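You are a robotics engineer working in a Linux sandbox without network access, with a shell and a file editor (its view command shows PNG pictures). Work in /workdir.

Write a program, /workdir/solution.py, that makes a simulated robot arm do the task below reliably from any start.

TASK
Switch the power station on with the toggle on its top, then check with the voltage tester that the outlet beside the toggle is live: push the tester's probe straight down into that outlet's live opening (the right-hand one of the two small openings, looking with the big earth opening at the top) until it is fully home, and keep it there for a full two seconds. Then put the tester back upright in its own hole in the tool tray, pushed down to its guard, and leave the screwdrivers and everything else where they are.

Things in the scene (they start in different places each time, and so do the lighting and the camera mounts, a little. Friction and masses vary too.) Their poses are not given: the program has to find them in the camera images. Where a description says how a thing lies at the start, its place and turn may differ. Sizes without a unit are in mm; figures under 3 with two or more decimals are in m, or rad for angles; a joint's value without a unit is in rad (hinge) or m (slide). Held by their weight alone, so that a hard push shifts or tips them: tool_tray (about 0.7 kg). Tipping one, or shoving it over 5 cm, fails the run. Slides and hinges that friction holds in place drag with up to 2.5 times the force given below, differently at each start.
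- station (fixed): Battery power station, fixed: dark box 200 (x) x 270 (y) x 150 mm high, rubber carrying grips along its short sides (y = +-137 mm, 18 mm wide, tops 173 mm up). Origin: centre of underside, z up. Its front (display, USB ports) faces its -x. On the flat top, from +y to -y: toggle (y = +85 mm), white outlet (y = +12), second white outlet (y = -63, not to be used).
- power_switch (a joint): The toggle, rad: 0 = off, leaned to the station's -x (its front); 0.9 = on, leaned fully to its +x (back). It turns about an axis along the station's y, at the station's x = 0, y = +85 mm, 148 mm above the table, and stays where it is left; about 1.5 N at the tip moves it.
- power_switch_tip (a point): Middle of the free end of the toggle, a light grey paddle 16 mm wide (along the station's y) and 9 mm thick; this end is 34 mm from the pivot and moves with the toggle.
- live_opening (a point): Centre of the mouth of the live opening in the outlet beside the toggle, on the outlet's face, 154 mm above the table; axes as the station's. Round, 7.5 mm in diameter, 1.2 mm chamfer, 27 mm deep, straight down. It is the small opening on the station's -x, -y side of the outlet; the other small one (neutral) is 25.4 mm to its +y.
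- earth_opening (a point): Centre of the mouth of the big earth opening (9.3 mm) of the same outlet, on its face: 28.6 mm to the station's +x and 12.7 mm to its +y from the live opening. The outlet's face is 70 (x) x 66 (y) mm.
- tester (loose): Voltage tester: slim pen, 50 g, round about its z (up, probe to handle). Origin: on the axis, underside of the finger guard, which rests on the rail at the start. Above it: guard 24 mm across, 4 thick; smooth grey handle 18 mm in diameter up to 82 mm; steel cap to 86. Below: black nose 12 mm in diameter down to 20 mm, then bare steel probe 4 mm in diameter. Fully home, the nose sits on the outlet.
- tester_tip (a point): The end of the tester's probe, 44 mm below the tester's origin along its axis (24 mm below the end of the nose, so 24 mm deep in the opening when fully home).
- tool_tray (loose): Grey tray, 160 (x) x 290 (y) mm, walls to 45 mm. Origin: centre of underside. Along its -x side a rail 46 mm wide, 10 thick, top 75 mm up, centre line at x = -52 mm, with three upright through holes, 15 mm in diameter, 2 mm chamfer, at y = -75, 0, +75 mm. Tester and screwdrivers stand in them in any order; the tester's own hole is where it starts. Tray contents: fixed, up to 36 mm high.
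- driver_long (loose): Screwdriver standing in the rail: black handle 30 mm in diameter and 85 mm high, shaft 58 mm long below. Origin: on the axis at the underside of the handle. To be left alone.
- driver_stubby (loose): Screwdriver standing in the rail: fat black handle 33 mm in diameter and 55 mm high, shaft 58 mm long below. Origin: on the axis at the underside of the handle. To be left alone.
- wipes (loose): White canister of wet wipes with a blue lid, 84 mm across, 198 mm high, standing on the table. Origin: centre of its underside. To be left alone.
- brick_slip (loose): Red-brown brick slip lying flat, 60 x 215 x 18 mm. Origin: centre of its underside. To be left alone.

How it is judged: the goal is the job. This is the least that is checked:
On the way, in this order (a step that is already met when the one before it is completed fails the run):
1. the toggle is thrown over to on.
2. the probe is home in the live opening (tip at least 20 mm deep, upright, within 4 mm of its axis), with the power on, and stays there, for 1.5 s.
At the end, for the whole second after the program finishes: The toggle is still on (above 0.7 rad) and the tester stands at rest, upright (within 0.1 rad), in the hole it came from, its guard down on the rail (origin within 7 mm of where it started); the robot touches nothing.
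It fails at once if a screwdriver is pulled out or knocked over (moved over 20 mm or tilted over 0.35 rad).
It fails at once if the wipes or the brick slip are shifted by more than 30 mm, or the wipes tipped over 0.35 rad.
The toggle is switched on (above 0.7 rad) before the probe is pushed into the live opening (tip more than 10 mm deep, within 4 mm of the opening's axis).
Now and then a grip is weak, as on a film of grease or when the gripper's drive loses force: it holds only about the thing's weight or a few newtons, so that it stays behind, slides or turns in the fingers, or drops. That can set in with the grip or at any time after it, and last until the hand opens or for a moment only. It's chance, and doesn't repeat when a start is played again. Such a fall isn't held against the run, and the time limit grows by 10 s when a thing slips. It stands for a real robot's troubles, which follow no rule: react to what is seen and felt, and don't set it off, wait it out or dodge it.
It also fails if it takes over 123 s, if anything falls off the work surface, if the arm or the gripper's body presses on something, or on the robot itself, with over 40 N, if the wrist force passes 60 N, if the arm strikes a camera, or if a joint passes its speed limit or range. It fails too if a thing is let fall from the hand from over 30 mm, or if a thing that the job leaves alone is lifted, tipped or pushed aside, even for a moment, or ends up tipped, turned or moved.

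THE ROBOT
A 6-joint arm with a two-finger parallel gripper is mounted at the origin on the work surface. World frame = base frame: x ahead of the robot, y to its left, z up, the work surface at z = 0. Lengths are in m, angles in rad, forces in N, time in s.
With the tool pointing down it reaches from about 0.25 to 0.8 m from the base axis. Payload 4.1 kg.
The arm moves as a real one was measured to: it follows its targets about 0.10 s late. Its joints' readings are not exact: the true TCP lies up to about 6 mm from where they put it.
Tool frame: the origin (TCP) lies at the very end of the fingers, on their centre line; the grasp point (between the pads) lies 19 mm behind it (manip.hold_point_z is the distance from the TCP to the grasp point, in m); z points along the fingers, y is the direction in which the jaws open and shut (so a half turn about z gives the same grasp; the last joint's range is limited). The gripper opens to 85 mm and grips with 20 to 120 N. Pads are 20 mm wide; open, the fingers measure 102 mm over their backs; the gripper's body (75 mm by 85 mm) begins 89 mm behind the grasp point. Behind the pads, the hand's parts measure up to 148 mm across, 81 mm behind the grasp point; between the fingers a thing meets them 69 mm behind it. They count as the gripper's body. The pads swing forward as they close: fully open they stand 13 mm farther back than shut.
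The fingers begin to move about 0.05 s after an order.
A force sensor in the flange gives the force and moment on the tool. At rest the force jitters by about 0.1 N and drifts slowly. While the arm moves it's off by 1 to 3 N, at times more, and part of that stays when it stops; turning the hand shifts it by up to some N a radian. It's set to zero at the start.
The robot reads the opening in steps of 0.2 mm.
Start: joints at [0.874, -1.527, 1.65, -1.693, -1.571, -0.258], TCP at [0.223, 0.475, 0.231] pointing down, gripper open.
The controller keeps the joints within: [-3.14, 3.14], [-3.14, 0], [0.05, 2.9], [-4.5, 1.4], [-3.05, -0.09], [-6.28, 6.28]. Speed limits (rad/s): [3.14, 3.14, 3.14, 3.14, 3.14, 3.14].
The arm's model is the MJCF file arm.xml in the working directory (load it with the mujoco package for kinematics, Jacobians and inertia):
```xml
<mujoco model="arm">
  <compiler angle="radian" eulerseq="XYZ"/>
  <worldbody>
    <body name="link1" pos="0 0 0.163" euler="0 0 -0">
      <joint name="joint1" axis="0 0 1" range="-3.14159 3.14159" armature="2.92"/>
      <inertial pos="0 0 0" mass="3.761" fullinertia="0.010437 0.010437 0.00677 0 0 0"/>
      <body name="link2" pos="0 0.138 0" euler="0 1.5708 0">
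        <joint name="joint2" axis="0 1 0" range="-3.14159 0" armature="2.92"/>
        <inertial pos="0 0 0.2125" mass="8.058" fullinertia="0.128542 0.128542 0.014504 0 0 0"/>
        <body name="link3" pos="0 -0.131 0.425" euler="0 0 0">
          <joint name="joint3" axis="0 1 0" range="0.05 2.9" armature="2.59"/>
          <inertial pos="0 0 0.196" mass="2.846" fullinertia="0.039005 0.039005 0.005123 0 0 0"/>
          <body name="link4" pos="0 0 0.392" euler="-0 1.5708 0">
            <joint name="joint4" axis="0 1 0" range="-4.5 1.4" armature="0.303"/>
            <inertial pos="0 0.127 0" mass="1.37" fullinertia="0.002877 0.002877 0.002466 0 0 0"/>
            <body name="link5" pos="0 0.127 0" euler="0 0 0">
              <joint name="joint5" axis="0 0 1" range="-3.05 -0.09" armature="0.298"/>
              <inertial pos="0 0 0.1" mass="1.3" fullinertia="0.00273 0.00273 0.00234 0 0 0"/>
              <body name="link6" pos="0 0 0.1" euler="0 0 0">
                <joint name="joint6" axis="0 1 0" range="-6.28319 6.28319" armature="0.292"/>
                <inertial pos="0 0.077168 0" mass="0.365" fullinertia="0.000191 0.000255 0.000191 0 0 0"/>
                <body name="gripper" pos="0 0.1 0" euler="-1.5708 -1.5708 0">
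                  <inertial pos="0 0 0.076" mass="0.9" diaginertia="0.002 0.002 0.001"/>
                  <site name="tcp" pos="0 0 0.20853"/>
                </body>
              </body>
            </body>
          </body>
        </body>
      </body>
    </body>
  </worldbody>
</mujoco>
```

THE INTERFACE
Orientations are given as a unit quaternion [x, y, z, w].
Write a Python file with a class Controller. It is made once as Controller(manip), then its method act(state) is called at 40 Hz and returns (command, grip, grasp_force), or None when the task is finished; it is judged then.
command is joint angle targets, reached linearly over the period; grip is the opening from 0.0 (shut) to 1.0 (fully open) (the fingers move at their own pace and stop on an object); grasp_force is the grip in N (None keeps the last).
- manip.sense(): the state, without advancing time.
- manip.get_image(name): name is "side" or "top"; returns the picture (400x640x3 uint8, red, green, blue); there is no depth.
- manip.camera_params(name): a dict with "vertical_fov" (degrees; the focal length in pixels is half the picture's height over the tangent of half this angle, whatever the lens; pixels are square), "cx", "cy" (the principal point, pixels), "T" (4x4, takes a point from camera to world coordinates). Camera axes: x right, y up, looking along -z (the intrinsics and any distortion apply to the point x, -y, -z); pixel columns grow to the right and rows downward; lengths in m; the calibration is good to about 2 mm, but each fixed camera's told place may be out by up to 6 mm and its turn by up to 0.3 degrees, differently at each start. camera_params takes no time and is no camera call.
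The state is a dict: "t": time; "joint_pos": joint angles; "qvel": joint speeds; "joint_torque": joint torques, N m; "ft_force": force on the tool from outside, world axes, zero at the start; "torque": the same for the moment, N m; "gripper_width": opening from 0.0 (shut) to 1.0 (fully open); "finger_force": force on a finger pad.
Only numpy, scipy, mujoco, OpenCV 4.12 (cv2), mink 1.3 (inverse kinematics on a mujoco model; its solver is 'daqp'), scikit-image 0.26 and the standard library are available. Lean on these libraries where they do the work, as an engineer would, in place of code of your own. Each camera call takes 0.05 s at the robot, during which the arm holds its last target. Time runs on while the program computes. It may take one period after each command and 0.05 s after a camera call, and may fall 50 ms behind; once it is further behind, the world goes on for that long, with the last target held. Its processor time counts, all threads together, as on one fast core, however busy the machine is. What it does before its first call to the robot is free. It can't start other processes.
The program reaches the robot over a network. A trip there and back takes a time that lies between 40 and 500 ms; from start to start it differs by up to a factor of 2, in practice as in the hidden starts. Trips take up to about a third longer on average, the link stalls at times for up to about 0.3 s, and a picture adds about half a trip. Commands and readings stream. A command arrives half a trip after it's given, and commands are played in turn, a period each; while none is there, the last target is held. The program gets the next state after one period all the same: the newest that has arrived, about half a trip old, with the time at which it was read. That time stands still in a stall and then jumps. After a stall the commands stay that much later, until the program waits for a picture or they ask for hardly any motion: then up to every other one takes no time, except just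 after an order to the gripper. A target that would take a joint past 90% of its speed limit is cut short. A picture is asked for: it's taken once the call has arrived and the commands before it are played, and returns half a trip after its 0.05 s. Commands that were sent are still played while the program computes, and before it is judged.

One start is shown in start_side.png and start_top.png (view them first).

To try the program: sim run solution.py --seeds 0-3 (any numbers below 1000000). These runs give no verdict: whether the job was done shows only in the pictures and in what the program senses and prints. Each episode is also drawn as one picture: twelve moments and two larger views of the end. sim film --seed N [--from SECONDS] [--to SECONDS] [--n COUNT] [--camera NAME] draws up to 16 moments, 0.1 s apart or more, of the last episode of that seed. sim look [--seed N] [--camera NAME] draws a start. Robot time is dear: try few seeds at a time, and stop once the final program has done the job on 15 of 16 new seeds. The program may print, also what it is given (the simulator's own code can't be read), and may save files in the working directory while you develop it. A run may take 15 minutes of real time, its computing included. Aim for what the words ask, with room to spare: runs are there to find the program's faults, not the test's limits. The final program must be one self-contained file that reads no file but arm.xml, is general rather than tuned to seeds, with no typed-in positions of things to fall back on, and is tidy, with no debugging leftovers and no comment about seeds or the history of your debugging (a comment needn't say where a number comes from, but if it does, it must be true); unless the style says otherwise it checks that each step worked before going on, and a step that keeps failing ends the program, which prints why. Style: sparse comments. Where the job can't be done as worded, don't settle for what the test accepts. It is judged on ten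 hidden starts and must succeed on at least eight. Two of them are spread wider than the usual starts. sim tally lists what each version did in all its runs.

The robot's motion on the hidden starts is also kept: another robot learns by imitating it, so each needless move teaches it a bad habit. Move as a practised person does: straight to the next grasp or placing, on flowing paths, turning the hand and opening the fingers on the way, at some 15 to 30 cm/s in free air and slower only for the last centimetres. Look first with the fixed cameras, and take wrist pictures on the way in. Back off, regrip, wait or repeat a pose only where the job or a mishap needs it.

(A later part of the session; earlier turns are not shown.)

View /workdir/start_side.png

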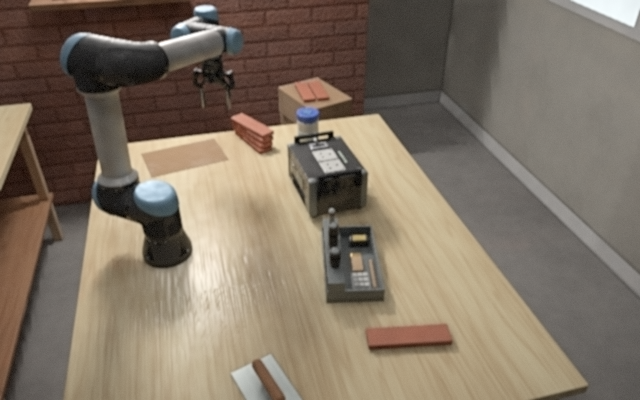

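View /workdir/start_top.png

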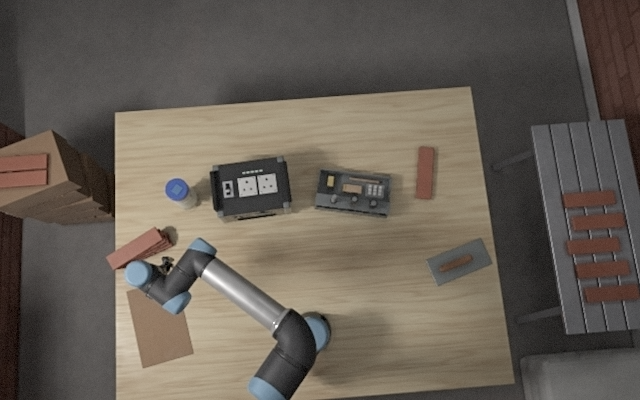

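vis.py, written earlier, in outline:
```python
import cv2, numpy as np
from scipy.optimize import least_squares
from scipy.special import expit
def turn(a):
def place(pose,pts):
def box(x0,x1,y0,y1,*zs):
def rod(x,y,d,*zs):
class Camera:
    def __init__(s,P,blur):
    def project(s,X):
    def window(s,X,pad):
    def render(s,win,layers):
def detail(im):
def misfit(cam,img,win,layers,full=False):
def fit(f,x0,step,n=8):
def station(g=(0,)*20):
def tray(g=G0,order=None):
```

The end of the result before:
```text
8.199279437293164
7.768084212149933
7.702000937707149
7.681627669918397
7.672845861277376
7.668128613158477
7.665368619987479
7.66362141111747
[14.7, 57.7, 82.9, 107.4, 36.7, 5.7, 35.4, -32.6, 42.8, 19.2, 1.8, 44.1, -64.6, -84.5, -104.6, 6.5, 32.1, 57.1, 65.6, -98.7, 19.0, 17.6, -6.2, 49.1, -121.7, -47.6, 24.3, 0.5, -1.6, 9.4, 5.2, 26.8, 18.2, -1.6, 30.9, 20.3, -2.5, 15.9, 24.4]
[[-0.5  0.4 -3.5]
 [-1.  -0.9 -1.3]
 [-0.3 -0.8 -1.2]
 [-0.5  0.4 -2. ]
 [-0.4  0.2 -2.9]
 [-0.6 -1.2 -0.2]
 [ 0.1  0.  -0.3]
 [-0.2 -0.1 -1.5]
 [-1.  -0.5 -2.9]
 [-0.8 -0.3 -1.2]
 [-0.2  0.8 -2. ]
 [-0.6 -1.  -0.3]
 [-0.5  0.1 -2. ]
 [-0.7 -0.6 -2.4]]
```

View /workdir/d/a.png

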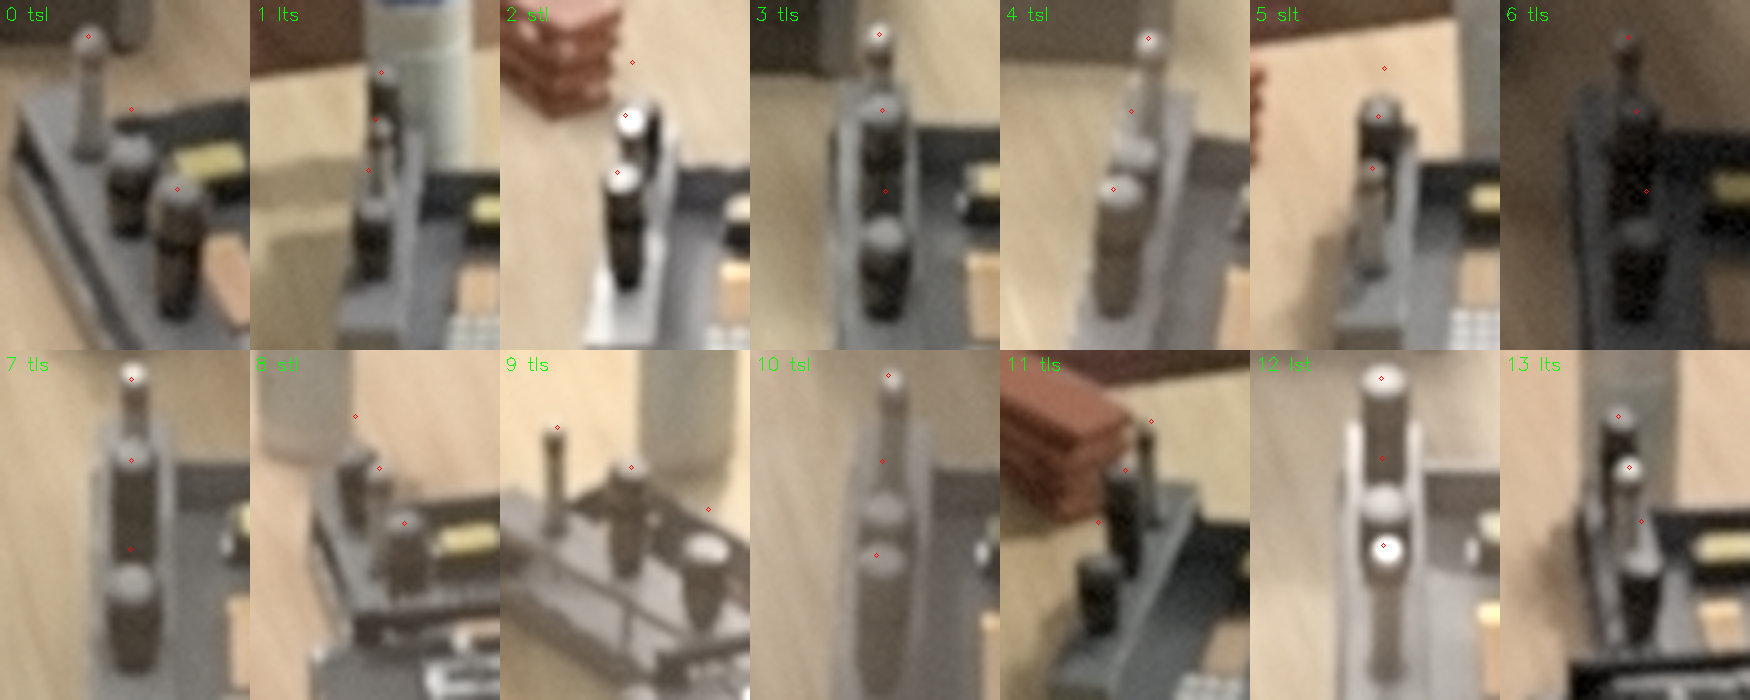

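```bash
cd /workdir; cat >> vis.py <<'E'
def tray2(order=None):
    L=[('wall',box(-80,80,-145,145,0,45)),('rim',box(-80,80,-145,145,45)),('floor',box(-75.5,75.5,-140.5,140.5,45)),
       ('case',box(5,67,78,113,25)),('tape',box(14.7,57.7,83,107.4,36)),('block',box(5.7,35.4,-32.6,42.8,19)),('pack',box(-6,49,-121.7,-47.6,24))]
    L+=[('cells',box(1.8,44.1,y-6.5,y+6.5,32)) for y in (-64.6,-84.6,-104.6)]
    L+=[('pencil',box(57,65.6,-98.7,19,18)),('gap',box(-75,-29,-144,144,45,75)),('rail',box(-75,-29,-144,144,75))]
    for y,k in zip((75,0,-75),order or ()):
        if k=='t': L+=[('guard',rod(-52,y,24,75,79)),('pen',rod(-52,y,18,79,157)),('cap',rod(-52,y,16,161))]
        else:
            d,h=(29,160) if k=='l' else (32,130)
            L+=[('handle',np.vstack([rod(-52,y,20,75),rod(-52,y,d,110,h-3)])),('end',rod(-52,y,d*.64,h))]
    return L
E
cat > t4.py <<'E'
import pickle,itertools
from vis import *
from scipy.ndimage import map_coordinates
res=pickle.load(open('d/res.pkl','rb'));G,X=pickle.load(open('d/G.pkl','rb'))
O=[''.join(o) for o in itertools.permutations('tls')]
for k in range(14):
    P,I,_=pickle.load(open(f'd/g{k}.pkl','rb'));side=Camera(P['side'],.9);top=Camera(P['top'],.55)
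    it,is_=I['top'][0].astype('f4'),I['side'][0].astype('f4');q=X[k];truth=res[k][3]
    def marg(sc): 
        s=np.array(sc);ok=np.array([o.index('t')==truth.index('t') for o in O]);return round(float(np.log(s[~ok].min()/s[ok].min())),3)
    def score(cam,im,q,o):
        win=cam.window(place(q,box(-72,-32,-95,95,75,165)),2)
        r=misfit(cam,im,win,placed(q,tray2(o))).reshape(im[win].shape)
        m=cam.render(win,[(0,place(q,rod(-52,y,38,75,163))) for y in(75,0,-75)])
        return np.sum(r*r*m)
    a=[score(top,it,q,o) for o in O]
    qs=q.copy();qs[:2]+=res[k][1]-res[k][0][:2]
    b=[min(score(side,is_,qs+[dx,dy,0],o) for dx in(-.002,0,.002) for dy in(-.004,0,.004)) for o in O]
    g=it.mean(2);dark=[]
    for y in(75,0,-75):
        v=[]
        for d,h in((27,158),(30,128)):
            uv=top.project(place(q,rod(-52,y,d,h)));v.append(np.median(map_coordinates(g,uv.T[::-1],order=1)))
        dark.append(round(min(v)))
    print(k,truth,marg(a),marg(b),dark)
E
python t4.py
cat > t5.py <<'E'
import pickle,mujoco
from vis import *
m=mujoco.MjModel.from_xml_path('arm.xml');d=mujoco.MjData(m)
def fk(q):
    d.qpos[:]=q;mujoco.mj_kinematics(m,d);return d.site_xpos[0].copy()
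def cap(top,im,c):
    win=top.window(c+box(-60,60,-60,60,0),0);a=im[win].astype('f4');b=(a[...,2]-a[...,0])
    from skimage.measure import find_contours,CircleModel,ransac
    u=top.project(c)-(win[1].start,win[0].start)
    lev=np.median(b[int(u[1])-4:int(u[1])+5,int(u[0])-4:int(u[0])+5])
    C=max(find_contours(b,lev*.4),key=len)[:,::-1];mod=CircleModel.from_estimate(C)
    uv=mod.center+(win[1].start,win[0].start)
    ray=top.R@np.r_[(uv-top.c)/top.f*[1,-1],-1];p=top.pos+ray*(c[2]-top.pos[2])/ray[2]
    return np.r_[(p-c)[:2]*1e3,mod.radius/top.f*(top.pos[2]-c[2])*1e3,np.std(mod.residuals(C)),lev].round(1)
for k in range(14):
    P,I,st=pickle.load(open(f'd/g{k}.pkl','rb'));top=Camera(P['top'],.55)
    print(k,[cap(top,im,fk(st['joint_pos'])+[0,0,.355]) for im in I['top']])
for k in(0,1):
    P,S,L,pics=pickle.load(open(f'd/e{k}.pkl','rb'));top=Camera(P['top'],.55)
    for I,st in pics: print(k,fk(st['joint_pos']).round(3),cap(top,I['top'],fk(st['joint_pos'])+[0,0,.355]))
    L=np.array(L);c,s=np.cos(S[2]),np.sin(S[2]);x=(L[:,4]-S[0])*c+(L[:,5]-S[1])*s
    M=np.hypot(*(L[:,10:12]-L[np.searchsorted(L[:,0],10),10:12]).T);i=np.argmax((M>.1)&(L[:,0]>10))
    for j in range(i-3,i+40,3):print(L[j,0].round(2),(1e3*x[j]).round(2),(((L[j,1]-S[0])*c+(L[j,2]-S[1])*s)*1e3).round(2),M[j].round(3),L[j,7:10].round(1))
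    i=np.argmax((L[:,9]>2)&(L[:,0]>17));print('z',L[i-3:i+30:3][:,[0,3,6,9]].round(4))
E
python t5.py
```

```text
0 tsl 0.35 0.118 [80, 58, 58]
1 lts 0.441 0.413 [71, 99, 68]
2 stl 0.343 0.288 [60, 93, 70]
3 tls 0.217 0.288 [73, 56, 51]
4 tsl 0.254 0.296 [73, 57, 58]
5 slt 0.298 0.664 [62, 69, 99]
6 tls 0.453 0.33 [75, 58, 59]
7 tls 0.54 0.639 [101, 64, 63]
8 stl 0.156 0.06 [56, 72, 64]
9 tls 0.43 0.752 [82, 52, 62]
10 tsl 0.345 0.63 [86, 64, 66]
11 tls 0.446 0.414 [86, 64, 57]
12 lst 0.359 0.474 [61, 55, 72]
13 lts 0.404 0.461 [81, 94, 74]
0 [array([ 5.5,  0.4, 35.7,  0.3, 41. ]), array([ 5.5,  0.3, 35.7,  0.3, 41. ])]
1 [array([-6.4,  4.9, 36.2,  0.5, 34. ]), array([-6.5,  4.8, 36.2,  0.5, 34. ])]
2 [array([ 0.9, -6.8, 35.8,  0.3, 42. ]), array([ 0.9, -6.8, 35.9,  0.3, 41. ])]
3 [array([ 7.1, -0.8, 36.1,  0.4, 39. ]), array([ 7.1, -0.9, 36.2,  0.4, 39. ])]
4 [array([-1.1, -0.7, 35.4,  0.3, 38. ]), array([-1.1, -0.7, 35.4,  0.4, 38. ])]
5 [array([ 1.1, -3.5, 35.9,  0.4, 39. ]), array([ 1.1, -3.5, 35.9,  0.4, 39. ])]
6 [array([-4.1, -3.1, 34.7,  0.4, 46. ]), array([-4.1, -3. , 34.7,  0.4, 46. ])]
7 [array([-0.8, -6.9, 36.1,  0.4, 43. ]), array([-0.7, -6.9, 36.1,  0.4, 43. ])]
8 [array([ 0.5, -4.2, 35.4,  0.4, 43. ]), array([ 0.4, -4.2, 35.4,  0.4, 43. ])]
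9 [array([ 9. , -0.4, 35.1,  0.3, 35. ]), array([ 9. , -0.3, 35. ,  0.3, 35. ])]
10 [array([ 1.1,  2.5, 34.7,  0.2, 38. ]), array([ 1.1,  2.5, 34.7,  0.2, 38. ])]
11 [array([ 1.5,  1.5, 36.5,  0.4, 36. ]), array([ 1.5,  1.6, 36.6,  0.4, 35. ])]
12 [array([-8.4, -3.3, 35.5,  0.3, 37. ]), array([-8.4, -3.3, 35.6,  0.3, 37. ])]
13 [array([12.1,  5.4, 35.4,  0.4, 37. ]), array([12. ,  5.4, 35.5,  0.4, 37. ])]
0 [0.223 0.475 0.231] [ 5.4  0.2 35.7  0.3 41. ]
0 [0.532 0.283 0.22 ] [ 1.7  0.1 33.6  0.3 39. ]
0 [0.532 0.283 0.168] [ 1.3 -0.6 33.7  0.4 40. ]
0 [0.546 0.279 0.208] [ 1.3 -0.2 33.4  0.3 39. ]
0 [0.556 0.188 0.22 ] [ 0.7  1.3 33.6  0.4 39. ]
11.58 -30.93 -27.2 0.021 [ 4.  -5.3 -0.1]
11.66 -30.3 -26.6 0.517 [ 2.3 -5.   0.6]
11.73 -30.01 -26.0 1.469 [-0.6 -4.6  2.1]
11.81 -29.54 -25.6 1.788 [-2.2 -4.7  4.3]
11.85 -29.2 -25.6 1.957 [-2.8 -5.1  5.6]
11.92 -28.6 -25.6 1.967 [-2.6 -5.1  6.3]
12.02 -27.86 -25.6 1.815 [-2.1 -4.8  5.1]
12.09 -27.24 -25.6 1.727 [-1.5 -4.2  5.4]
12.17 -26.63 -25.6 1.64 [-1.7 -4.2  4.8]
12.26 -26.12 -25.6 1.56 [-1.2 -3.8  4.8]
12.32 -26.02 -25.6 1.585 [-1.6 -3.8  5.1]
12.4 -26.03 -25.6 1.571 [-1.6 -3.8  5.3]
12.48 -25.98 -25.6 1.584 [-1.5 -3.9  5.2]
12.55 -26.01 -25.6 1.584 [-1.5 -3.9  5.2]
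12.62 -26.01 -25.7 1.562 [-1.5 -3.9  5.1]
z [[19.9083  0.152   0.1534  0.3597]
 [19.975   0.1518  0.1532  2.1504]
 [20.075   0.1518  0.1531  6.2574]
 [20.15    0.1518  0.1531  9.3299]
 [20.225   0.1518  0.153  12.0959]
 [20.2667  0.1518  0.153  13.698 ]
 [20.3083  0.1518  0.153  15.3396]
 [20.4333  0.1518  0.1529 19.3498]
 [20.525   0.1518  0.153  19.4953]
 [20.6     0.1518  0.1529 19.4014]
 [20.6333  0.1518  0.1529 19.2437]]
1 [0.223 0.475 0.231] [-6.5  4.8 36.2  0.5 34. ]
1 [ 0.446 -0.125  0.22 ] [-7.3  9.6 36.1  0.4 35. ]
1 [ 0.446 -0.125  0.168] [-7.2 10.3 36.3  0.3 35. ]
1 [ 0.468 -0.119  0.208] [-9.6  8.9 34.8  0.5 35. ]
1 [ 0.517 -0.193  0.22 ] [-11.4   9.7  33.8   0.3  35. ]
12.83 -25.31 -20.8 0.012 [-3.2 -0.6  0. ]
12.92 -24.65 -20.2 0.105 [-3.5 -0.6  0.3]
13.02 -24.07 -19.6 0.995 [-6.5 -1.8  0.8]
13.09 -23.64 -19.0 1.484 [-8.  -1.2  2. ]
13.12 -23.38 -18.4 1.597 [-8.4 -1.4  3.3]
13.18 -22.94 -17.8 1.798 [-9.5 -1.4  4.6]
13.3 -22.0 -17.8 2.13 [-10.5  -0.9   7.5]
13.38 -21.38 -17.8 2.262 [-11.  -1.   9.]
13.43 -20.9 -17.8 2.089 [-10.4  -1.3   7.8]
13.51 -20.27 -17.8 1.964 [-10.   -1.3   7.9]
13.58 -19.65 -17.8 1.879 [-10.   -1.8   7.1]
13.66 -19.04 -17.8 1.769 [-9.  -1.7  6.5]
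13.74 -18.39 -17.8 1.62 [-8.5 -1.7  6.2]
13.82 -18.13 -17.8 1.618 [-8.5 -1.6  6. ]
13.9 -18.09 -17.8 1.617 [-8.6 -1.3  6. ]
z [[21.6917  0.1515  0.1532  0.7005]
 [21.8167  0.1512  0.1528  2.4647]
 [21.875   0.1512  0.1528  5.0492]
 [21.9167  0.1512  0.1528  6.8715]
 [21.9917  0.1512  0.1527 10.016 ]
 [22.1417  0.1512  0.1527 16.0718]
 [22.2333  0.1512  0.1526 20.0852]
 [22.3083  0.1512  0.1525 22.9641]
 [22.3833  0.1512  0.1525 23.6772]
 [22.4667  0.1512  0.1525 23.7517]
 [22.5417  0.1512  0.1525 23.7821]]
```

```bash
cd /workdir; cat > solution.py <<'E'
"""Switch the power station on, probe its live opening with the tester, put the tester back."""
import itertools

import cv2
import mink
import mujoco
import numpy as np
from scipy.ndimage import map_coordinates
from scipy.spatial.transform import Rotation

MM = 1e-3
DT = 1 / 40
UP = np.array([0., 0., 1.])

FACE_Z = 154 * MM
LIVE = MM * np.array([-10.5, -0.7, 154])
RAIL_X, RAIL_Z, SLOTS = -52, 75, (75, 0, -75)
PROBE = 44 * MM
HOME_DEPTH = 24 * MM
GRASP_HEIGHT = 38 * MM      # fingertips above the tester's origin
CAP_HEIGHT = 355 * MM       # blue wrist cap above the TCP
CLEAR_Z = 0.215             # above everything on the table
STROKE = 85 * MM
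OPEN = 46 * MM / STROKE
GRIP_FORCE = 25.


class Failure(Exception):
    pass


def turn(a):
    c, s = np.cos(a), np.sin(a)
    return np.array([[c, -s, 0], [s, c, 0], [0, 0, 1.]])


def pointing_down(yaw):
    return turn(yaw) @ np.diag([1., -1., -1.])


def place(pose, points):
    return np.asarray(points) @ turn(pose[2]).T + [pose[0], pose[1], 0]


def placed(pose, model):
    return [(name, place(pose, points)) for name, points in model]


# A model is a list of (colour name, corners of a convex part), back to front. Sizes in mm.

def box(x0, x1, y0, y1, *zs):
    return MM * np.array([(x, y, z) for x in (x0, x1) for y in (y0, y1) for z in zs], float)


def rod(x, y, d, *zs):
    a = np.arange(12) * np.pi / 6
    return MM * np.vstack([np.c_[x + d / 2 * np.cos(a), y + d / 2 * np.sin(a), np.full(12, z)] for z in zs])


def station_model():
    parts = [('top', box(-100, 100, -135, 135, 150)), ('bezel', box(-32, 32, 65, 105, 152)),
             ('slot', box(-21, 21, 77, 93, 152)), ('lamps', box(50, 58, -52, 27, 151))]
    for y in (12, -63):
        parts += [('rim', box(-38, 38, y - 36, y + 36, 153)), ('face', box(-35, 35, y - 33, y + 33, 154))]
        parts += [('hole', rod(-10.5 + dx, y + dy, d, 154))
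                  for dx, dy, d in ((0, -12.7, 8.5), (0, 12.7, 8.5), (28.6, 0, 10.3))]
    return parts + [('toggle', np.vstack([box(-6, 2, 77, 93, 152), box(-19, -11, 77, 93, 178)]))]


def tray_model(tools=()):
    parts = [('wall', box(-80, 80, -145, 145, 0, 45)), ('edge', box(-80, 80, -145, 145, 45)),
             ('floor', box(-75.5, 75.5, -140.5, 140.5, 45)), ('case', box(5, 67, 78, 113, 25)),
             ('tape', box(14.7, 57.7, 83, 107.4, 36)), ('block', box(5.7, 35.4, -32.6, 42.8, 19)),
             ('pack', box(-6, 49, -121.7, -47.6, 24)), ('pencil', box(57, 65.6, -98.7, 19, 18))]
    parts += [('cells', box(1.8, 44.1, y - 6.5, y + 6.5, 32)) for y in (-64.6, -84.6, -104.6)]
    parts += [('gap', box(-75, -29, -144, 144, 45, 75)), ('rail', box(-75, -29, -144, 144, 75))]
    for y, tool in zip(SLOTS, tools):
        if tool == 'tester':
            parts += [('guard', rod(RAIL_X, y, 24, 75, 79)), ('pen', rod(RAIL_X, y, 18, 79, 157)),
                      ('cap', rod(RAIL_X, y, 16, 161))]
        else:
            d, top = (29, 160) if tool == 'long' else (32, 130)
            parts += [('handle', np.vstack([rod(RAIL_X, y, 20, 75), rod(RAIL_X, y, d, 110, top - 3)])),
                      ('end', rod(RAIL_X, y, 0.64 * d, top))]
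    return parts


ROUGH_COLOURS = dict(top=50, bezel=120, slot=50, lamps=170, rim=90, face=180, hole=80, toggle=150,
                     wall=65, edge=80, floor=65, case=45, tape=(160, 155, 90), block=(165, 130, 100),
                     pack=95, pencil=(115, 90, 80), cells=160, gap=55, rail=90)
TABLE_COLOUR = np.array([155, 138, 110])


class Camera:
    def __init__(self, params, blur):
        self.R, self.pos = params['T'][:3, :3], params['T'][:3, 3]
        self.f = 200 / np.tan(np.radians(params['vertical_fov']) / 2)
        self.centre = np.array([params['cx'], params['cy']])
        self.blur = blur

    def project(self, points):
        c = (np.asarray(points) - self.pos) @ self.R
        return self.centre + self.f * c[..., :2] * [1, -1] / -c[..., 2:]

    def unproject(self, uv, z):
        ray = self.R @ np.r_[(uv - self.centre) / self.f * [1, -1], -1]
        return self.pos + ray * (z - self.pos[2]) / ray[2]

    def window(self, points, pad):
        uv = self.project(points)
        lo = np.maximum(uv.min(0) - pad, 0).astype(int)
        hi = np.minimum(uv.max(0) + pad + 1, (640, 400)).astype(int)
        return np.s_[lo[1]:hi[1], lo[0]:hi[0]]

    def render(self, win, model):
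        """Share of each pixel of the window that each colour name covers."""
        h, w = win[0].stop - win[0].start, win[1].stop - win[1].start
        names = list(dict.fromkeys(name for name, _ in model))
        out = np.zeros((len(names), h, w), 'f4')
        for name, points in model:
            hull = cv2.convexHull((self.project(points) - (win[1].start, win[0].start)).astype('f4'))[:, 0]
            lo = np.maximum(hull.min(0) - 1, 0).astype(int)
            hi = np.minimum(hull.max(0) + 2, (w, h)).astype(int)
            if (hi <= lo).any():
                continue
            edge = np.roll(hull, -1, 0) - hull
            edge /= np.linalg.norm(edge, axis=1)[:, None] + 1e-9
            u, v = (np.arange(2 * a, 2 * b, dtype='f4') / 2 - 0.25 for a, b in zip(lo, hi))
            inside = ((edge[:, :1] * (v - hull[:, 1:]))[:, :, None]
                      - (edge[:, 1:] * (u - hull[:, :1]))[:, None, :]).min(0)
            alpha = cv2.resize(np.clip(2 * inside + 0.5, 0, 1), tuple(hi - lo), interpolation=cv2.INTER_AREA)
            patch = out[:, lo[1]:hi[1], lo[0]:hi[0]]
            patch *= 1 - alpha
            patch[names.index(name)] += alpha
        return np.dstack([cv2.GaussianBlur(layer, (0, 0), self.blur) for layer in out])

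    def misfit(self, image, win, model):
        """What is left of the image's fine detail after the best colouring of the model."""
        cover, seen = detail(self.render(win, model)), detail(image[win])
        A, b = cover.reshape(-1, cover.shape[2]), seen.reshape(-1, 3)
        colours = np.linalg.solve(A.T @ A + 1e-3 * np.eye(A.shape[1]), A.T @ b)
        return seen - cover @ colours


def detail(image):
    return image - cv2.GaussianBlur(image, (0, 0), 2.5).reshape(image.shape)


def refine(residual, start, step, rounds=10):
    """Robust Gauss-Newton with differences wide enough for rendered pictures."""
    x, step = np.array(start, float), np.array(step)
    for _ in range(rounds):
        r = residual(x).ravel()
        J = np.stack([residual(x + d).ravel() - r for d in np.diag(step)], 1)
        w = 1 / (1 + (r / (2 * r.std())) ** 2)
        dx = np.linalg.solve(J.T @ (J * w[:, None]) + 1e-3 * np.eye(len(x)), -J.T @ (w * r))
        x += dx * step
        if abs(dx).max() < 0.15:
            break
    return x


def search(cam, image, model, half, z):
    """Best match of a model within the arm's reach: (score, pose)."""
    cell = 5 * MM

    def rectified(picture, pose, half):
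        x, y = np.meshgrid(*(np.arange(-h, h + cell / 2, cell) for h in half), indexing='ij')
        uv = cam.project(place(pose, np.dstack([x, y, np.full_like(x, z)])))
        return cv2.remap(picture, uv.astype('f4'), None, cv2.INTER_LINEAR)

    middle = np.array([0.55, 0, 0])
    win = cam.window(place(middle, box(-150, 150, -200, 200, 0, 150)), 0)
    colours = np.array([np.broadcast_to(ROUGH_COLOURS[n], 3) for n in dict.fromkeys(n for n, _ in model)])
    drawn = np.zeros_like(image)
    drawn[win] = TABLE_COLOUR + cam.render(win, placed(middle, model)) @ (colours - TABLE_COLOUR)
    area = rectified(image, middle, (0.5, 0.75))
    best = (-1, None)
    for yaw in np.radians(np.arange(-84, 85, 6)):
        extent = abs(turn(yaw)[:2, :2]) @ half
        template = rectified(drawn, middle - [0, 0, yaw], np.ceil(extent / cell) * cell)
        x, y = np.meshgrid(*(cell * (np.arange(n) - (n - 1) / 2) for n in template.shape[:2]), indexing='ij')
        mask = (abs(np.dstack([x, y]) @ turn(yaw)[:2, :2]) <= half).all(2).astype('f4')
        scores = np.nan_to_num(cv2.matchTemplate(area, template, cv2.TM_CCOEFF_NORMED, mask=mask), posinf=0)
        _, score, _, (col, row) = cv2.minMaxLoc(scores)
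        if score > best[0]:
            xy = middle[:2] - (0.5, 0.75) + cell * (np.array([row, col]) + (np.array(mask.shape) - 1) / 2)
            best = (score, np.r_[xy, yaw])
    return best


POSE_STEP = (0.3 * MM, 0.3 * MM, 0.003)


def find_station(top, image):
    model = station_model()
    score, pose = search(top, image, model, (0.075, 0.12), FACE_Z)
    if score < 0.6:
        raise Failure('the power station is not to be seen')
    win = top.window(place(pose, box(-45, 62, -105, 110, 154)), 2)
    return refine(lambda p: top.misfit(image, win, placed(p, model)), pose, POSE_STEP, 20)


def side_shift(side, image, station):
    """Where the side camera puts the station, less where the top camera does."""
    model = station_model()
    win = side.window(place(station, box(-45, 62, -100, 70, 154)), 2)

    def residual(shift):
        return side.misfit(image, win, placed(station + np.r_[shift, 0], model))

    grid = itertools.product(MM * np.arange(-24, 25, 4), MM * np.arange(-35, 36, 7))
    return np.r_[refine(residual, min(grid, key=lambda s: residual(s).std()), POSE_STEP[:2]), 0]


def find_tray(top, image):
    model = tray_model()
    score, pose = search(top, image, model, (0.095, 0.16), 0.04)
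    if score < 0.5:
        raise Failure('the tool tray is not to be seen')
    win = top.window(place(pose, box(-80, 80, -145, 145, 0, 75)), 3)
    return refine(lambda p: top.misfit(image, win, placed(p, model)), pose, POSE_STEP, 25)


def find_tester_slot(views):
    """Slot of the tester in the order of tools that best explains the (camera, image, tray poses) views."""
    orders = list(itertools.permutations(('tester', 'long', 'stubby')))
    cost = np.zeros(len(orders))
    for cam, image, poses in views:
        win = cam.window(place(poses[0], box(-72, -32, -95, 95, 75, 165)), 2)
        mask = cam.render(win, placed(poses[0], [('tool', rod(RAIL_X, y, 38, 75, 163)) for y in SLOTS]))
        cost += [np.log(min(np.sum(mask * cam.misfit(image, win, placed(p, tray_model(order))) ** 2)
                            for p in poses)) for order in orders]
    return SLOTS[orders[cost.argmin()].index('tester')]


def find_cap(top, image, expected):
    """Centre of the blue wrist cap, from a circle through its outline."""
    blue = image[..., 2] - image[..., 0]
    scale = top.f / (top.pos[2] - expected[2])
    radii = scale * MM * np.linspace(22, 48, 40)
    angles = np.linspace(0, 2 * np.pi, 48, endpoint=False)
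    rays = np.c_[np.cos(angles), np.sin(angles)]
    centre = top.project(expected)
    for _ in range(5):
        uv = centre + rays[:, None] * radii[:, None]
        profile = map_coordinates(blue, [uv[..., 1], uv[..., 0]], order=1)
        inner, outer = np.percentile(profile[:, 0], 70), np.minimum(profile[:, -6:].mean(1), 10)
        share = np.clip((profile - outer[:, None]) / np.maximum(inner - outer, 1)[:, None], 0, 1)
        edge = radii[0] + np.ptp(radii) * np.clip(3 * share - 1, 0, 1).mean(1)
        A, w = np.c_[rays, np.ones(len(rays))], np.ones(len(rays))
        for _ in range(5):
            circle = np.linalg.lstsq(A * w[:, None], edge * w, rcond=None)[0]
            w = 1 / np.hypot(1, (edge - A @ circle) / 0.5)
        centre = centre + circle[:2]
    if inner < 15 or not 30 * MM < circle[2] / scale < 41 * MM or w.mean() < 0.6:
        return None
    return top.unproject(centre, expected[2])


def rounded(points, radius):
    """Dense polyline through the first and last point that cuts the corners between."""
    out = [points[0]]
    u = np.linspace(0, 1, 25)[:, None]
    for a, b, c in zip(points, points[1:], points[2:]):
        la, lc = np.linalg.norm(out[-1] - b) + 1e-9, np.linalg.norm(c - b) + 1e-9
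        enter = b + (out[-1] - b) * min(radius / la, 1)
        leave = b + (c - b) * min(radius / lc, 1 if c is points[-1] else 0.5)
        out += list((1 - u) ** 2 * enter + 2 * u * (1 - u) * b + u ** 2 * leave)
    return np.array(out + [points[-1]])


def timed(length, speed, end_speed=0.):
    """Distance along a path at each tick, with limited acceleration and jerk."""
    s = np.linspace(0, length, 200)
    accel = 0.7
    v = np.minimum(speed, np.sqrt(np.minimum(2 * accel * s, end_speed ** 2 + 2 * accel * (length - s))))
    t = np.r_[0, np.cumsum(2 * np.diff(s) / (v[1:] + v[:-1]))]
    ticks = np.interp(np.arange(0, t[-1] + DT, DT), t, s)
    kernel = np.hanning(9)[1:-1]
    return np.convolve(np.pad(ticks, 5, 'edge'), kernel / kernel.sum(), 'valid')[1:]


class Controller:
    def __init__(self, manip):
        self.manip = manip
        model = mujoco.MjModel.from_xml_path('arm.xml')
        self.goal, self.probe = mink.Configuration(model), mink.Configuration(model)
        self.task = mink.FrameTask('tcp', 'site', position_cost=1, orientation_cost=1)
        self.top = Camera(manip.camera_params('top'), 0.55)
        self.side = Camera(manip.camera_params('side'), 0.9)
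        self.state = manip.sense()
        self.goal.update(self.state['joint_pos'])
        self.pos, self.rot = self.measured()
        self.grip = 1.
        self.zero = np.zeros(6)
        self.steps = self.job()

    def act(self, state):
        self.state = state
        try:
            next(self.steps)
        except StopIteration:
            return None
        except Failure as why:
            print('Stopped:', why)
            return None
        self.task.set_target(mink.SE3.from_rotation_and_translation(mink.SO3.from_matrix(self.rot), self.pos))
        for _ in range(2):
            self.goal.integrate_inplace(mink.solve_ik(self.goal, [self.task], 1, 'daqp', 1e-8), 1)
        return self.goal.q, self.grip, GRIP_FORCE

    # Sensing

    def measured(self):
        self.probe.update(self.state['joint_pos'])
        T = self.probe.get_transform_frame_to_world('tcp', 'site').as_matrix()
        return T[:3, 3], T[:3, :3]

    def tare(self):
        self.zero = np.r_[self.state['ft_force'], self.state['torque']]

    def force(self, lever):
        """Contact force; its level part comes from the moment, which is the quieter signal."""
        wrench = np.r_[self.state['ft_force'], self.state['torque']] - self.zero
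        return np.array([-wrench[4] / lever, wrench[3] / lever, wrench[2]])

    def width(self):
        return self.state['gripper_width'] * STROKE

    def picture(self, name):
        image = self.manip.get_image(name).astype('f4')
        self.state = self.manip.sense()
        return image

    def calibrate(self, image):
        """Update the shift from the top camera's coordinates to the arm's own, near the hand."""
        pos, rot = self.measured()
        expected = pos - CAP_HEIGHT * rot[:, 2]
        seen = find_cap(self.top, image, expected)
        if seen is None:
            raise Failure('the wrist cap is not to be seen from above')
        self.shift = expected - seen

    # Motion

    def wait(self, seconds):
        for _ in range(round(seconds / DT)):
            yield

    def move(self, *points, rot=None, speed=0.28, radius=0.06, grip=None):
        path = rounded([self.pos, *points], radius)
        along = np.r_[0, np.cumsum(np.linalg.norm(np.diff(path, axis=0), axis=1))] + 1e-9 * np.arange(len(path))
        rot0, grip0 = self.rot, self.grip
        spin = np.zeros(3) if rot is None else Rotation.from_matrix(rot @ rot0.T).as_rotvec()
        speed = min(speed, 0.9 * along[-1] / (np.linalg.norm(spin) + 1e-9))
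        for s in timed(along[-1], speed):
            self.pos = np.array([np.interp(s, along, path[:, i]) for i in range(3)])
            u = np.clip((s / along[-1] - 0.05) / 0.8, 0, 1)
            u = u * u * (3 - 2 * u)
            self.rot = Rotation.from_rotvec(u * spin).as_matrix() @ rot0
            if grip is not None:
                self.grip = grip0 + u * (grip - grip0)
            yield

    def arrive(self):
        for _ in range(round(1.5 / DT)):
            if np.linalg.norm(self.measured()[0] - self.pos) < 0.5 * MM:
                return
            yield

    def press(self, z_end, limit, lead=1.8 * MM):
        """Feel the way down to z_end, yielding sideways. True if stopped by a force above the limit.
        The target stays within `lead` of the arm, which bounds the force however late the readings are."""
        for _ in range(round(15 / DT)):
            z, force = self.measured()[0][2], self.force(0.31)
            if force[2] > limit:
                self.pos = np.r_[self.pos[:2], z - 0.2 * MM]
                return True
            if z < z_end + 0.3 * MM:
                return False
            side = force[:2] - np.clip(force[:2], -0.4, 0.4)
            self.pos = np.r_[self.pos[:2] + np.clip(0.4 * MM * side, -2 * MM, 2 * MM) * DT,
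                             min(self.pos[2], max(self.pos[2] - 0.008 * DT, z - lead, z_end))]
            yield
        return True

    # The job

    def job(self):
        top_image = self.picture('top')
        self.calibrate(top_image)
        self.backdrop = self.picture('side')
        self.station = find_station(self.top, top_image)
        self.side_shift = side_shift(self.side, self.backdrop, self.station)
        self.tray = find_tray(self.top, top_image)
        side_poses = [self.tray + self.side_shift + [x * MM, y * MM, 0] for x in (0, -2, 2) for y in (0, -4, 4)]
        slot = find_tester_slot([(self.top, top_image, [self.tray]), (self.side, self.backdrop, side_poses)])
        self.hole = place(self.tray, MM * np.array([RAIL_X, slot, RAIL_Z]))
        self.live = place(self.station, LIVE)
        yield from self.throw_toggle()

        sight = self.live - self.side.pos
        rot = pointing_down(np.arctan2(-sight[0], sight[1]))
        above = self.hole + self.shift + 0.105 * UP
        yield from self.move(np.r_[self.pos[:2] - 6 * MM * self.rot[:2, 0], CLEAR_Z], np.r_[above[:2], CLEAR_Z], above, rot=rot, grip=OPEN, radius=0.035)
        yield from self.wait(0.15)
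        self.calibrate(self.picture('top'))
        self.tray_shift = self.shift
        grasp = self.hole + self.shift + GRASP_HEIGHT * UP
        yield from self.move(np.r_[grasp[:2], above[2] - 0.02], grasp, speed=0.15)
        self.grip = 0
        yield from self.wait(1.0)
        high = CLEAR_Z + PROBE + GRASP_HEIGHT
        over = np.r_[(self.live + self.station_shift)[:2], high - 0.015]
        yield from self.move(np.r_[grasp[:2], high], np.r_[over[:2], high], over)
        yield from self.wait(0.15)
        self.picture('side')
        self.calibrate(self.picture('top'))
        face = FACE_Z + PROBE + GRASP_HEIGHT
        yield from self.move(np.r_[over[:2], face + 0.012], speed=0.12)
        yield from self.wait(0.15)
        self.picture('side')
        self.tare()
        yield from self.move(np.r_[over[:2], face + 0.003], speed=0.05)
        if not (yield from self.press(face - 0.005, 8)):
            yield from self.press(face - HOME_DEPTH - 0.004, 12)
            yield from self.wait(0.5)
            self.picture('side')
            yield from self.wait(1.5)
        yield from self.move(np.r_[self.pos[:2], high], np.r_[grasp[:2], high], np.r_[grasp[:2], high - 0.03])
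        yield from self.wait(0.15)
        self.picture('side')
        self.tare()
        yield from self.move(grasp + 0.024 * UP, speed=0.15)
        yield from self.move(grasp + 0.004 * UP, speed=0.03)
        yield from self.press(grasp[2] - 0.004, 5)
        self.grip = OPEN
        yield from self.wait(0.5)
        yield from self.move(self.pos + 0.09 * UP)
        self.picture('side')

    def throw_toggle(self):
        def at(x, z):
            return place(self.station, MM * np.array([x, 85, z])) + self.shift

        start = at(-42, 172)
        yield from self.move(np.r_[start[:2], 0.235], start, rot=pointing_down(self.station[2]), grip=0.)
        yield from self.wait(0.15)
        self.calibrate(self.picture('top'))
        self.station_shift = self.shift
        self.tare()
        # The fingers rise with the paddle's edge as it comes upright; a level push would jam on it.
        yield from self.move(at(-31, 166), at(-22, 172), at(-14, 173), at(-5, 173), speed=0.04, radius=0.004)
        yield from self.move(at(0, 173), speed=0.005)
        yield from self.wait(0.5)
E
cat > dev.py <<'E'

_Base = Controller
class Controller(_Base):
    def __init__(s, m):
        s.log=[]; s.pics=[]; s.P={n:m.camera_params(n) for n in('side','top')}
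        super().__init__(m)
    def picture(s,name):
        im=super().picture(name); s.pics.append((name,im.astype('u1'),s.state,s.pos.copy(),s.measured())); return im
    def calibrate(s,im):
        super().calibrate(im); print('shift',round(s.state['t'],2),(s.shift*1e3).round(1),((s.measured()[0]-s.pos)*1e3).round(1))
    def act(s,st):
        import pickle,traceback
        try: r=super().act(st)
        except Exception: traceback.print_exc(file=__import__('sys').stdout); r=None
        st=s.state
        s.log.append(np.r_[st['t'],s.pos,s.measured()[0],st['ft_force'],st['torque'],st['gripper_width']*85,st['finger_force']])
        if r is None:
            key='%06d'%(abs(s.P['top']['T'][0,3])*1e7%1e6)
            pickle.dump(dict(P=s.P,log=np.array(s.log),pics=s.pics,v={k:v for k,v in vars(s).items() if isinstance(v,np.ndarray) and v.size<20}),open(f'd/r{key}.pkl','wb')); print('log',key)
        return r
E
cat > t6.py <<'E'
import pickle,time
from solution import *
res=pickle.load(open('d/res.pkl','rb'));G,X=pickle.load(open('d/G.pkl','rb'))
cv2.setNumThreads(1)
for k in range(14):
    P,I,_=pickle.load(open(f'd/g{k}.pkl','rb'));side=Camera(P['side'],.9);top=Camera(P['top'],.55)
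    it,is_=I['top'][0].astype('f4'),I['side'][0].astype('f4');T=[time.process_time()]
    s=find_station(top,it);T+=[time.process_time()];d=side_shift(side,is_,s);T+=[time.process_time()];q=find_tray(top,it);T+=[time.process_time()]
    sl=find_tester_slot([(top,it,[q]),(side,is_,[q+d+[x*MM,y*MM,0] for x in(0,-2,2) for y in (0,-4,4)])]);T+=[time.process_time()]
    c=np.array([.223,.4752,.231+.355])
    print(k,((s-res[k][0])*1e3).round(1),((s[:2]+d[:2]-res[k][1])*1e3).round(1),((q-X[k])*1e3).round(1),sl,res[k][3],((find_cap(top,it,c)-c)*1e3).round(1),np.diff(T).round(2),round(search(top,it,station_model(),(.075,.12),.154)[0],2),round(search(top,it,tray_model(),(.095,.16),.04)[0],2))
E
OMP_NUM_THREADS=1 python t6.py
```

```text
0 [0.1 0.1 0.2] [0.1 0.7] [-0.   0.1 -0.6] 75 tsl [ 6.4  3.6 -0. ] [0.89 0.2  0.75 0.14] 0.95 0.74
1 [-0.  -0.   1.2] [-0.2  0.3] [ 0.   0.  -0.5] 0 lts [-5.8  8.2 -0. ] [0.85 0.23 0.75 0.1 ] 0.93 0.72
2 [ 0.  -0.1 -0. ] [-0.1  0.1] [-0.2  0.   1.5] 0 stl [ 1.8 -3.9 -0. ] [0.85 0.22 0.79 0.12] 0.95 0.65
3 [0.  0.1 0. ] [-0.6 -2.2] [ 0.1 -0.  -0.5] 75 tls [ 7.8  2.4 -0. ] [0.86 0.18 0.77 0.14] 0.94 0.81
4 [ 0.   0.1 -0.2] [0.2 0.8] [ 0.  -0.  -0.5] 75 tsl [-0.2  2.2 -0. ] [0.88 0.18 0.76 0.12] 0.92 0.85
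5 [ 0.  -0.1  0.2] [-0.1 -0.4] [-0.2  0.2  0.6] -75 slt [ 2.1  0.  -0. ] [0.84 0.2  0.76 0.11] 0.94 0.65
6 [ 0.1  0.  -0.3] [0.1 1.1] [-0.1 -0.1 -0.1] 75 tls [-2.9 -0.4 -0. ] [0.82 0.21 0.78 0.13] 0.95 0.72
7 [-0.   0.1  0.6] [-0.2  0.2] [-0.1 -0.1  0.1] 75 tls [ 0.1 -4.1 -0. ] [0.83 0.2  0.77 0.12] 0.95 0.75
8 [ 0.  -0.   0.5] [0.  0.3] [ 0.1 -0.   1. ] 0 stl [ 1.5 -1.1 -0. ] [0.86 0.21 0.78 0.12] 0.95 0.74
9 [-0.1 -0.1  2.2] [-0.8 -1.7] [-0.1  0.  -0.2] 75 tls [ 9.9  2.7 -0. ] [0.84 0.24 0.76 0.14] 0.95 0.69
10 [0.  0.  0.7] [-0.1 -0.2] [-0.   0.  -0.2] 75 tsl [ 2.1  4.8 -0. ] [0.85 0.2  0.81 0.12] 0.97 0.77
11 [-0.   0.  -0.5] [-0.1  0.3] [-0.1  0.1  0.3] 75 tls [ 2.3  4.6 -0. ] [0.86 0.21 0.8  0.12] 0.96 0.71
12 [0.  0.1 0.7] [20. 32.] [-0.1 -0.   0.3] -75 lst [-7.4 -0.1 -0. ] [0.88 0.21 0.82 0.12] 0.95 0.81
13 [ 0.  -0.1  0.8] [-0.3 -0.2] [-0.   0.1 -0.6] 0 lts [12.2  8.3 -0. ] [0.85 0.22 0.81 0.13] 0.95 0.63
```

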